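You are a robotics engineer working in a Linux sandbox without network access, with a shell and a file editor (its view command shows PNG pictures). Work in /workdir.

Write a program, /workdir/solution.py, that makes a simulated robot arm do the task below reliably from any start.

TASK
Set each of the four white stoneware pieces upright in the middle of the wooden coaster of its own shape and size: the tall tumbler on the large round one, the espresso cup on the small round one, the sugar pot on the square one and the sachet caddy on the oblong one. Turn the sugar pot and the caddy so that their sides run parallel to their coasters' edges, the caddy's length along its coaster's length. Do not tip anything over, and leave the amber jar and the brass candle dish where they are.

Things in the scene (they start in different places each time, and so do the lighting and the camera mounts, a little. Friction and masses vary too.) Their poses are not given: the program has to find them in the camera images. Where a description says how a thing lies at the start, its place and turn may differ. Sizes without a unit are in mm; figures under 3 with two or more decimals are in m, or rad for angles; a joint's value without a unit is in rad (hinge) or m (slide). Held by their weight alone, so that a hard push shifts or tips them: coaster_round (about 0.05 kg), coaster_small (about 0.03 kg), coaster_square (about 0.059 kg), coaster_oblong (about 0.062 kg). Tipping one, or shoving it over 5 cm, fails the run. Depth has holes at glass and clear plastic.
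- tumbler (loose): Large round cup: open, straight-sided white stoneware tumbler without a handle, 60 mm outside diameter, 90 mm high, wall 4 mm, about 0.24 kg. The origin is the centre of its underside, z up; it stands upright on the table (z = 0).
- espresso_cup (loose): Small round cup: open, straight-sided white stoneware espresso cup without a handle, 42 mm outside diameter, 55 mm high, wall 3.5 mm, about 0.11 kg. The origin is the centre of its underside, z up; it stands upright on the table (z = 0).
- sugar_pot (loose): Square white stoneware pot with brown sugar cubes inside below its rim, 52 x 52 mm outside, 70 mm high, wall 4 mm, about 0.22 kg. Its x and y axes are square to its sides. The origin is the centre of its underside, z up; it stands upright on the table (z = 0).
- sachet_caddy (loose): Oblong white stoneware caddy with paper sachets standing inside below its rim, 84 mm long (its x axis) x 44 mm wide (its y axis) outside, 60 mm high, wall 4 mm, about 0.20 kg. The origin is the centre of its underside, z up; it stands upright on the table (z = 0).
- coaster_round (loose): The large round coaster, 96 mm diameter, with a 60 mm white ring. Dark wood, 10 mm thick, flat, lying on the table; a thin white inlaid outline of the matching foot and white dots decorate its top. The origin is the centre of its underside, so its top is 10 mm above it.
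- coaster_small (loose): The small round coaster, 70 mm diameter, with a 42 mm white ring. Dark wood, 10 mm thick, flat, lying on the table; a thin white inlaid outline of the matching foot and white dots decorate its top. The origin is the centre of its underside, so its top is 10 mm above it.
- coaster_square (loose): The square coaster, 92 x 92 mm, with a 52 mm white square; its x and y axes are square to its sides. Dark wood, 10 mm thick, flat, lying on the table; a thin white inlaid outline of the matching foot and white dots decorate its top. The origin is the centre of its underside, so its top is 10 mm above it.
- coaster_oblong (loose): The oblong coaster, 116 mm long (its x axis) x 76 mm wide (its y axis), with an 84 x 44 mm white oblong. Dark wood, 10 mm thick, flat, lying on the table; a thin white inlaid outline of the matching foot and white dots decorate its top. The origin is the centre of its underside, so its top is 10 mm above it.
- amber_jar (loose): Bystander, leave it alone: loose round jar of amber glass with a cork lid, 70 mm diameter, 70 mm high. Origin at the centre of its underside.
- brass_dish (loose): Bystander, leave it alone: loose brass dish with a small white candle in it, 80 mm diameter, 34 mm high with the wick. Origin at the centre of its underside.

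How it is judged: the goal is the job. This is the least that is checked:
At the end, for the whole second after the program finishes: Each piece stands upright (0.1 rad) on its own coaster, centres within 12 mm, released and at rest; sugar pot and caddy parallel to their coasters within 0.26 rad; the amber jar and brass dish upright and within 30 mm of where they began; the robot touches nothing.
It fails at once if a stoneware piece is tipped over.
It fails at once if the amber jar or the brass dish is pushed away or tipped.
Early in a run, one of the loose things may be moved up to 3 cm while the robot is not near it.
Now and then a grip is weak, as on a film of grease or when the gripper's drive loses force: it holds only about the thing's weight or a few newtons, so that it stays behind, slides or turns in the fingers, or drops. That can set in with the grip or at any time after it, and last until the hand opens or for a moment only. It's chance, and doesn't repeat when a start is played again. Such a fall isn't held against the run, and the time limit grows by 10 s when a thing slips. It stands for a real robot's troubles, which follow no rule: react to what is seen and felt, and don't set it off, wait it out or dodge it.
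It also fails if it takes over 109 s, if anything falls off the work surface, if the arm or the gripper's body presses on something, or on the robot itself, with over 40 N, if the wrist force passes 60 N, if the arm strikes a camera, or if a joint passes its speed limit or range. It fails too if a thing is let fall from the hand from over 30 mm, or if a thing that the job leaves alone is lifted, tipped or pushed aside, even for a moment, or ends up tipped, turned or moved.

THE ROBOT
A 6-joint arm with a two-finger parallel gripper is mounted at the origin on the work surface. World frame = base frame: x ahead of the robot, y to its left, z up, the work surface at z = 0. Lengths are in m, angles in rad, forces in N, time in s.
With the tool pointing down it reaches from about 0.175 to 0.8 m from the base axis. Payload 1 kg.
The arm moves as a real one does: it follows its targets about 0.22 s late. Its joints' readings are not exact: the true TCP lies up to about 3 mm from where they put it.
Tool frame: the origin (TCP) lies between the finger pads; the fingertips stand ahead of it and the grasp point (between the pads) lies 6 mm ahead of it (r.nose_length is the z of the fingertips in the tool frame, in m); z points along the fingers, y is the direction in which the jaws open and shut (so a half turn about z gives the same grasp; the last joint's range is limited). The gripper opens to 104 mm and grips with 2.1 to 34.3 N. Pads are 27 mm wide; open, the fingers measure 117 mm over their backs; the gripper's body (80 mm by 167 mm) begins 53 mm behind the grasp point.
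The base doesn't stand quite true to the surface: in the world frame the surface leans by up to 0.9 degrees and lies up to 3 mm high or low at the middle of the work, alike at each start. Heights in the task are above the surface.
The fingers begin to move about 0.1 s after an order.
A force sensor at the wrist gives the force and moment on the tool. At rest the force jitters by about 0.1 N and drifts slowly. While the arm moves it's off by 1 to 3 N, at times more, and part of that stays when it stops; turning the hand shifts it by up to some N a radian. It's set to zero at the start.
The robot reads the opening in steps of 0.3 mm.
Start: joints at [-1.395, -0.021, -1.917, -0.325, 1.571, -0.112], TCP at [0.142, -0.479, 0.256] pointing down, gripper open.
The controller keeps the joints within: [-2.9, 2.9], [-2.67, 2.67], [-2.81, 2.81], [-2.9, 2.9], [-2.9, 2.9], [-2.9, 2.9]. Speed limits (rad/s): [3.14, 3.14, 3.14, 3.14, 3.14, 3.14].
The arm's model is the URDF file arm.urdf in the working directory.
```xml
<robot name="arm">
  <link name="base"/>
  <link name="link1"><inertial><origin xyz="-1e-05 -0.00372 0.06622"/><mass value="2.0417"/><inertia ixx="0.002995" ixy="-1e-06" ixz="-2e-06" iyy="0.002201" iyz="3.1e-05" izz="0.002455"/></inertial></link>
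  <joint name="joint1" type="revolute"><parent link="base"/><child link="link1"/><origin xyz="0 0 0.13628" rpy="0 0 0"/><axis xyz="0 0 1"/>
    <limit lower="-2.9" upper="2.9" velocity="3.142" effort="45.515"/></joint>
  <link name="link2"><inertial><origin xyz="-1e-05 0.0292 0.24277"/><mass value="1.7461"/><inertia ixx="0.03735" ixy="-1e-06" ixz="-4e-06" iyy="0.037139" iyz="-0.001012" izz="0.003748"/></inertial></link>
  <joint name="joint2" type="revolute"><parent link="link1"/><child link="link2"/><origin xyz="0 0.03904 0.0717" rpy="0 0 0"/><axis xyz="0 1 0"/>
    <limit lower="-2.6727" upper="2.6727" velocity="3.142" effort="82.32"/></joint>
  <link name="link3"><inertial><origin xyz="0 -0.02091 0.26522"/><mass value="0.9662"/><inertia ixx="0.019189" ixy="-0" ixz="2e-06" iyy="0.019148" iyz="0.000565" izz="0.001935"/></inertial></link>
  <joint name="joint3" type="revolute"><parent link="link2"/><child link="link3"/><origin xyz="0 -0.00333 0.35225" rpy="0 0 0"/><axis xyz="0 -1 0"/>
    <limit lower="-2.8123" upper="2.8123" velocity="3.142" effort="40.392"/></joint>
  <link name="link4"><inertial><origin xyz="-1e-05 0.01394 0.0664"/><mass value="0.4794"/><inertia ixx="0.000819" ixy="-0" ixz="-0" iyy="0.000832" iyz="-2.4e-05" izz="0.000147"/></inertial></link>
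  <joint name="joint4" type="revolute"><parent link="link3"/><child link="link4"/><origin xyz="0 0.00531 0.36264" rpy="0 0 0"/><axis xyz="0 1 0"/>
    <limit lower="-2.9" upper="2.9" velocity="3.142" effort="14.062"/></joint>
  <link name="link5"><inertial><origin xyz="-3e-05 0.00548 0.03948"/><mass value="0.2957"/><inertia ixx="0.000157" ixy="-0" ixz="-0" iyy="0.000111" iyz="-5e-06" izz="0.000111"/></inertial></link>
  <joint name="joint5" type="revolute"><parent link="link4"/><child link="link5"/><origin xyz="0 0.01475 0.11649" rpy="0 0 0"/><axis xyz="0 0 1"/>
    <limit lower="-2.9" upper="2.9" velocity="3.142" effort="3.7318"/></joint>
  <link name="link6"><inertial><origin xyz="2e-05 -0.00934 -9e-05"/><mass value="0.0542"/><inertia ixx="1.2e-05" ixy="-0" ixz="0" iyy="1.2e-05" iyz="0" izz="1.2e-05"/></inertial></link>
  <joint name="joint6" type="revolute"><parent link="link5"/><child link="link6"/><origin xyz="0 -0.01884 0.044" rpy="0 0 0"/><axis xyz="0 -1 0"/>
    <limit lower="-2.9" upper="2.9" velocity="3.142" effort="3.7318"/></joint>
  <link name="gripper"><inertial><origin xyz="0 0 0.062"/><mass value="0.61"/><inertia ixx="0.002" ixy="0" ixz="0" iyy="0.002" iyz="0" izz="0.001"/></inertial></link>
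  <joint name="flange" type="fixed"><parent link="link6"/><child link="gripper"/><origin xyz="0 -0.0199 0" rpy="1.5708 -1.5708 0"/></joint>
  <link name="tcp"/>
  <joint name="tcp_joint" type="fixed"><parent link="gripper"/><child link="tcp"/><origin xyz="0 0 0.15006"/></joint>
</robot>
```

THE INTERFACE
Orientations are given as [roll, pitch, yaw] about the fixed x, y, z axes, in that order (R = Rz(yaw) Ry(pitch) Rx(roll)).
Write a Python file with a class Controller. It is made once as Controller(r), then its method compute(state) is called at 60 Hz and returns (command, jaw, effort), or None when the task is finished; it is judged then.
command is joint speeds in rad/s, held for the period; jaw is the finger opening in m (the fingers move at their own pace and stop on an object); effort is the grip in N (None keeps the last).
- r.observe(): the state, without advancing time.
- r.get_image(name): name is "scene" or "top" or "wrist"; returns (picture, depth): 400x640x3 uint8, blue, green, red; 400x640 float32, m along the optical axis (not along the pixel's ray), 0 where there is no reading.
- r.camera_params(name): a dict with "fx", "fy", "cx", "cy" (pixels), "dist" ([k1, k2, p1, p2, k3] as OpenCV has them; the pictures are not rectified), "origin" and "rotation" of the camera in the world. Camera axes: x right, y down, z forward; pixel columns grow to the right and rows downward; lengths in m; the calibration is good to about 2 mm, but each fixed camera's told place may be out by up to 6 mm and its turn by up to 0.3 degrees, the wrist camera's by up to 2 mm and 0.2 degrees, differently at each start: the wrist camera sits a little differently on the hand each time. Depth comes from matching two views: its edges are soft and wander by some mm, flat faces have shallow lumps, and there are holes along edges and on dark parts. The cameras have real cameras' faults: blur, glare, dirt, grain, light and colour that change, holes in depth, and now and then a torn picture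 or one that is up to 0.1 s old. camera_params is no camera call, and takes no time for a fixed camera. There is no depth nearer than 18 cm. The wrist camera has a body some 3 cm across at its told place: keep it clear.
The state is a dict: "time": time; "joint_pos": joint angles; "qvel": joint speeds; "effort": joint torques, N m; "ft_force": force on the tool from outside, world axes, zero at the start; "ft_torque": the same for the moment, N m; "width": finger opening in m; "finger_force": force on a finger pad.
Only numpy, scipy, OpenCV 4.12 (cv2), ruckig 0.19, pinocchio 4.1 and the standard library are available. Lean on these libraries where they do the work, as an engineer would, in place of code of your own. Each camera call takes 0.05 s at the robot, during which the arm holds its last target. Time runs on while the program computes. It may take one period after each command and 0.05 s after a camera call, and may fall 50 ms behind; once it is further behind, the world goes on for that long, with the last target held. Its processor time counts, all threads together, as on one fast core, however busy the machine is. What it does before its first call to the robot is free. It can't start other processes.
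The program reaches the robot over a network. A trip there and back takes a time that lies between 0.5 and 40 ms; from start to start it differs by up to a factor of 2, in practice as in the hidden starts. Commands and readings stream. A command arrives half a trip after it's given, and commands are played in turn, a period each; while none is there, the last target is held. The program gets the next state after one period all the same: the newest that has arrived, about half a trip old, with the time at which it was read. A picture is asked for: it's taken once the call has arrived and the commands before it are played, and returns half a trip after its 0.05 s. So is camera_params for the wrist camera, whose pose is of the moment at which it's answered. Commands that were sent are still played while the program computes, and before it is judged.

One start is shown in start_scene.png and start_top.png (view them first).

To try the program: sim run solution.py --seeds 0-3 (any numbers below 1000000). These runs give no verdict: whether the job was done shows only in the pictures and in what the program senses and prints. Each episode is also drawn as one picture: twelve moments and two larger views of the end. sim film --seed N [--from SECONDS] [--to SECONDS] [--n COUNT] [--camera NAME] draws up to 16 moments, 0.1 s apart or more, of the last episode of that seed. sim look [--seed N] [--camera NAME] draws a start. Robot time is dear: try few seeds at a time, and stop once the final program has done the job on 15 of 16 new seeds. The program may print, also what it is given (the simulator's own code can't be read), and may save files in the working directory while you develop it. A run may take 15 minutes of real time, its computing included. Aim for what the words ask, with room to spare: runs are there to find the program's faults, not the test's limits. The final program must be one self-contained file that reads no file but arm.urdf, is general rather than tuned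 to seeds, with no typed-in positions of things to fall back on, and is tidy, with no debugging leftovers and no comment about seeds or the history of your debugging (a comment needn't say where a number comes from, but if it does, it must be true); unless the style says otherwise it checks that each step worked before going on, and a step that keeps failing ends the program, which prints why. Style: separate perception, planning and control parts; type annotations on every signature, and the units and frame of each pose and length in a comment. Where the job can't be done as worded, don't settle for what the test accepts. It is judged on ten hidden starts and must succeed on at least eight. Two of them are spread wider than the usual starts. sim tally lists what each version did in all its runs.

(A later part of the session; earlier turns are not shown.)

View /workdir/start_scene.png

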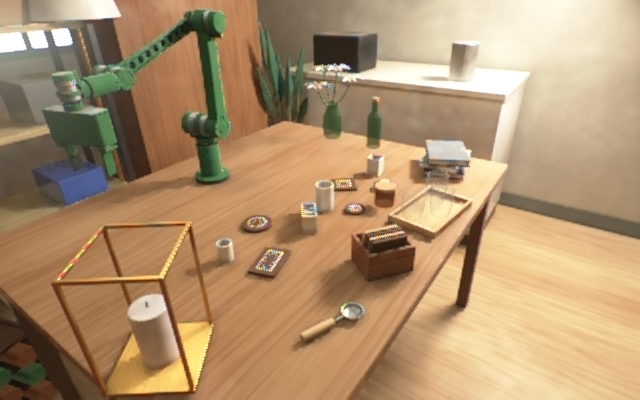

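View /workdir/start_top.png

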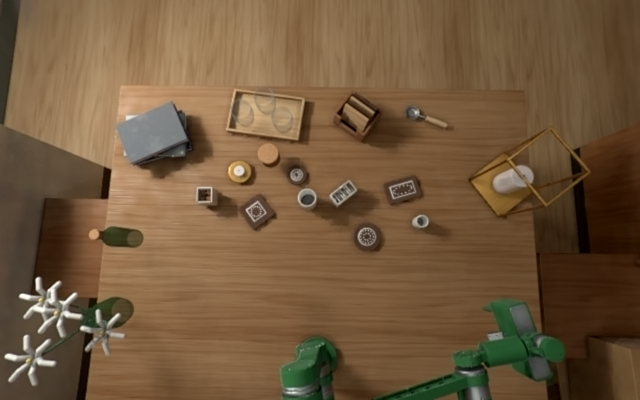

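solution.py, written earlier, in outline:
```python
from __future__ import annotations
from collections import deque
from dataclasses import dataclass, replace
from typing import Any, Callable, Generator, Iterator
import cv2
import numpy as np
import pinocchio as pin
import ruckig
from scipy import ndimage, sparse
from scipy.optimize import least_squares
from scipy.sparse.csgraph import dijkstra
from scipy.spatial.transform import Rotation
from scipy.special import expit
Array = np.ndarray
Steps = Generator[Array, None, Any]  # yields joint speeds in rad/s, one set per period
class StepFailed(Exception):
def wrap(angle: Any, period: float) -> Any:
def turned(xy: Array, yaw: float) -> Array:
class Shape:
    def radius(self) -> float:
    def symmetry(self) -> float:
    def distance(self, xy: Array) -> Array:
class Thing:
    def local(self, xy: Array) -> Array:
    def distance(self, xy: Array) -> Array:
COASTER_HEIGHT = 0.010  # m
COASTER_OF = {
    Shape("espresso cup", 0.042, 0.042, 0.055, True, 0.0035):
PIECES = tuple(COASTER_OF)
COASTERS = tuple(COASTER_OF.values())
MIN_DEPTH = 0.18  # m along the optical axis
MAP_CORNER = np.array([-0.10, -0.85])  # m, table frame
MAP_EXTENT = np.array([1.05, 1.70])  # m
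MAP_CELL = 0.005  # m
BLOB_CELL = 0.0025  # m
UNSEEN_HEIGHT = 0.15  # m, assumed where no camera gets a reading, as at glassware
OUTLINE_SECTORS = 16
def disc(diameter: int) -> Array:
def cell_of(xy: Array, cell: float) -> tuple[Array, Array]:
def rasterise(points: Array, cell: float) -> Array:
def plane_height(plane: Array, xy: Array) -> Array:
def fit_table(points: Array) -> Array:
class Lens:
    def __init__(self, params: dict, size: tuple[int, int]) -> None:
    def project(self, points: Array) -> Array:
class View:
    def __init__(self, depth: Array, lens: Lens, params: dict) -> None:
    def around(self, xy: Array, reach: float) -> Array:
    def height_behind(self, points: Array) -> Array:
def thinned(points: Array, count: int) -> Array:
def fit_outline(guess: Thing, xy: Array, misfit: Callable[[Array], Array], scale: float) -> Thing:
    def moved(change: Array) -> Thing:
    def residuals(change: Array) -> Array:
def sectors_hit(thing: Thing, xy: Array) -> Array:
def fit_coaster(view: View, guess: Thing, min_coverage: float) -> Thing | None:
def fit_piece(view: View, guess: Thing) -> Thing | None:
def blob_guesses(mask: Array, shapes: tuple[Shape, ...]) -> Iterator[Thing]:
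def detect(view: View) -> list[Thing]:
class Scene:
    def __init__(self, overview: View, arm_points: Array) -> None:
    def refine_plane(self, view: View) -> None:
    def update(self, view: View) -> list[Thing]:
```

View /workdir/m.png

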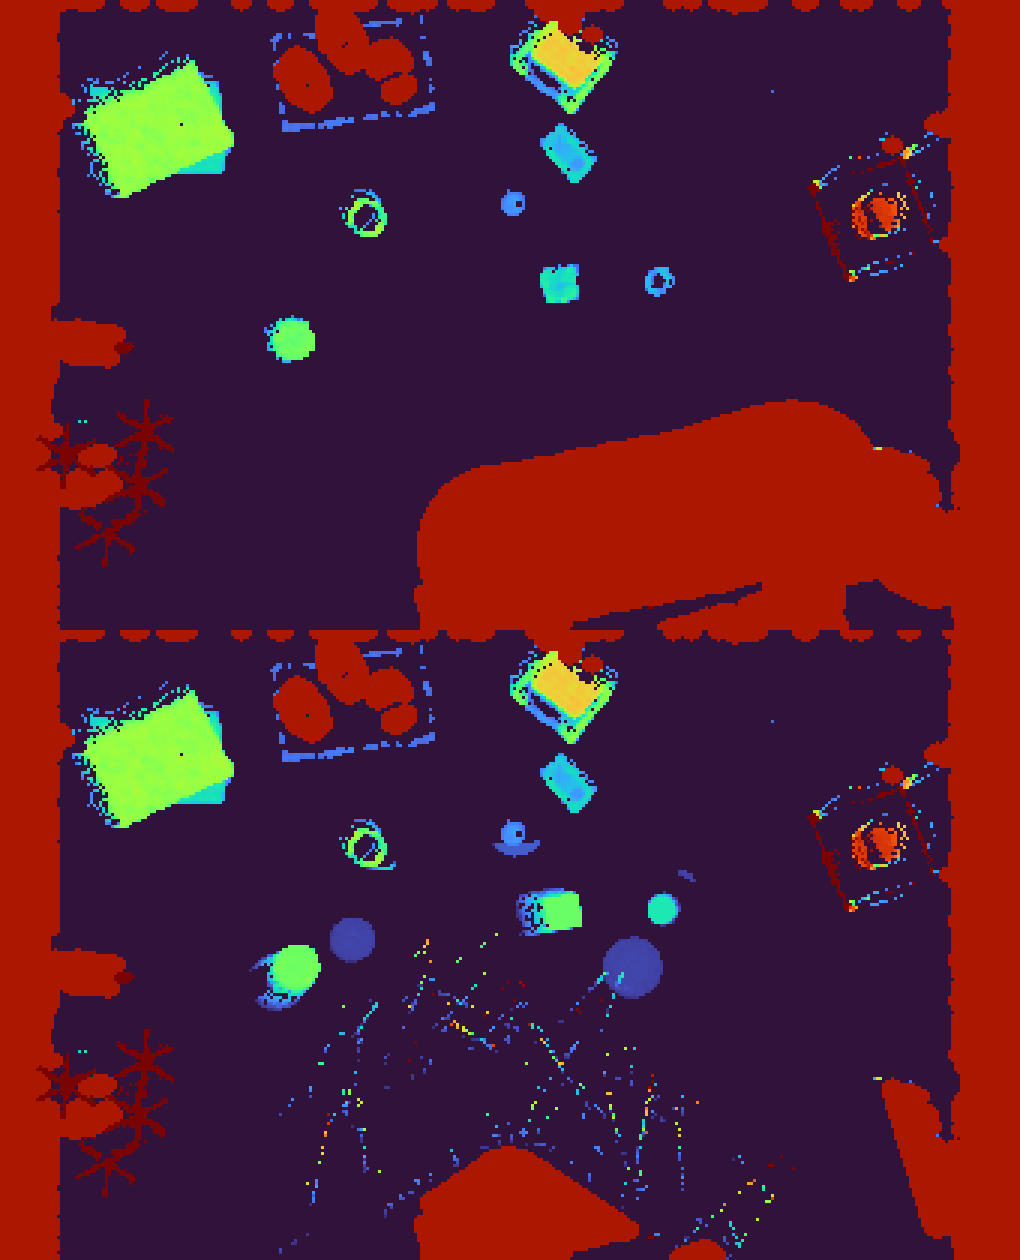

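```bash
cd /workdir; cat > dev/t2.py <<'EOF'
import sys,pickle,time; sys.path.insert(0,'.')
from solution import *
np.set_printoptions(precision=0,suppress=True,linewidth=220)
S,L=pickle.load(open('data/probe0.pkl','rb'))
print(S[5]['dp'][95:102,12:40]*1000)
print(S[5]['dp'][300:306,172:195]*1000)
print(S[13]['dp'][52:58,298:320]*1000)
print(S[13]['dp'][176:182,30:60]*1000)
o=[]
for i,(r,c) in ((5,(40,0)),(13,(110,30)),(13,(0,270)),(11,(60,500))):
    d=S[i]['dp'][r:r+130,c:c+140]; lo=np.percentile(d[d>0],1); im=cv2.applyColorMap(np.clip((d-lo)/.11*255,0,255).astype(np.uint8),cv2.COLORMAP_TURBO); im[d==0]=0
    o.append(cv2.resize(im,None,fx=4,fy=4,interpolation=0))
cv2.imwrite('m.png',np.vstack([np.hstack(o[:2]),np.hstack(o[2:])]))
EOF
python3 dev/t2.py
```

View /workdir/m.png

```text
[[372. 372. 372. 372. 372. 370. 362. 342. 323. 311. 306. 305. 305. 305. 306. 307. 308. 308. 312. 311. 312. 314. 314. 315. 317. 317. 318. 319.]
 [373. 373. 372. 372. 371. 366. 347. 324. 309. 305. 305. 306. 305. 305. 307. 309. 309. 309. 312. 313. 314. 313. 315. 316. 316. 318. 320. 320.]
 [372. 373. 373. 372. 370. 360.   0. 314. 306. 306. 306. 305. 306. 306. 308. 309. 312. 312. 313. 314. 315. 315. 316. 316. 319. 319. 320. 322.]
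 [372. 372. 374. 372. 366.   0.   0. 309. 306. 305. 307. 306. 308. 308. 308. 311. 311. 313. 315. 315. 315. 316. 318. 319. 320. 321. 322. 322.]
 [373. 372. 373. 374. 364.   0. 314. 307. 306. 306. 305. 306. 307. 309. 311. 311. 313. 313. 315. 315. 315. 316. 317. 318. 320. 320. 323. 323.]
 [373. 374. 373. 374. 366.   0. 316. 308. 306. 306. 308. 308. 309. 310. 310. 311. 311. 313. 313. 315. 317. 315. 317. 318. 319. 320. 321. 322.]
 [374. 373. 373. 373. 370.   0. 335. 321. 313. 309. 307. 308. 307. 308. 309. 310. 311. 311. 311. 313. 314. 314. 316. 318. 318. 319. 320. 321.]]
[[  0.   0.   0.   0.   0.   0.   0.   0.   0.   0.   0.   0.   0. 443. 444. 445. 444. 442. 445. 444. 443. 443. 446.]
 [  0.   0.   0.   0.   0.   0.   0.   0.   0.   0.   0.   0.   0. 445. 445. 444. 446. 444. 444. 447. 447. 446. 444.]
 [  0.   0.   0.   0.   0.   0.   0.   0.   0.   0.   0.   0.   0. 445. 446. 447. 446. 446. 446. 444. 446. 446. 446.]
 [  0.   0.   0.   0.   0.   0.   0.   0.   0.   0.   0.   0.   0. 445. 447. 446. 446. 446. 446. 448. 447. 446. 447.]
 [  0.   0.   0.   0.   0.   0.   0.   0.   0.   0. 197.   0.   0. 443. 447. 446. 447. 447. 447. 446. 447. 447. 446.]
 [  0.   0.   0.   0.   0.   0.   0.   0.   0.   0. 202. 279. 394. 444. 447. 448. 447. 445. 448. 446. 448. 447. 449.]]
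[[276. 276. 278. 275. 268. 243. 230. 226. 226. 225. 230. 241. 260. 270. 270. 271. 272. 272. 271. 272. 270. 271.]
 [277. 278. 277. 275. 267. 247. 229. 225. 225. 224. 229. 244. 261. 271. 272. 272. 271. 271. 271. 271. 271. 271.]
 [278. 277. 276. 274. 264. 244. 229. 226. 225. 227. 230. 246. 265. 272. 270. 272. 271. 271. 271. 272. 271. 272.]
 [278. 278. 278. 271. 255. 236. 226. 226. 226. 227. 233. 249. 265. 271. 273. 272. 271. 272. 271. 272. 271. 271.]
 [276. 278. 277. 270. 252. 233. 225. 227. 227. 227.   0. 254. 268. 272. 271. 273. 272. 273. 272. 272. 272. 272.]
 [277. 277. 278. 271. 252. 232. 227. 225. 227. 227. 236. 256. 268. 271. 272. 273. 273. 272. 272. 272. 272. 272.]]
[[302. 303. 303. 302. 303. 304. 303. 301.   0.   0. 244. 233. 233. 232. 233. 231. 232. 232. 232. 234. 234. 235. 237. 238. 239. 241. 243. 243. 246. 245.]
 [303. 304. 305. 304. 304. 303. 302. 290.   0. 245. 236. 232. 232. 232. 233. 233. 234. 233. 235. 236. 236. 237. 239. 240. 241. 242. 242. 244. 245. 245.]
 [303. 304. 303. 304. 304. 303. 298.   0.   0. 238. 233. 233. 231. 232. 232. 232. 234. 236. 235. 236. 237. 239. 239. 240. 242. 242. 242. 243. 244. 243.]
 [304. 305. 306. 305. 304. 305. 299.   0.   0. 243. 236. 233. 233. 233. 233. 233. 234. 234. 235.   0. 238. 238. 239. 240. 240. 242. 241. 242. 243. 244.]
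 [304. 304. 305. 305. 305. 304. 302. 300.   0.   0. 245. 236. 236. 236. 232. 233. 234. 235. 235. 236. 237. 237. 238. 238. 238. 242. 240. 242. 243. 242.]
 [305. 305. 305. 306. 305. 305. 304. 304. 300. 286. 266. 250. 246. 242. 236. 234. 233. 234. 235. 235. 236. 236. 237. 239. 239. 240. 240. 241. 241. 243.]]
```

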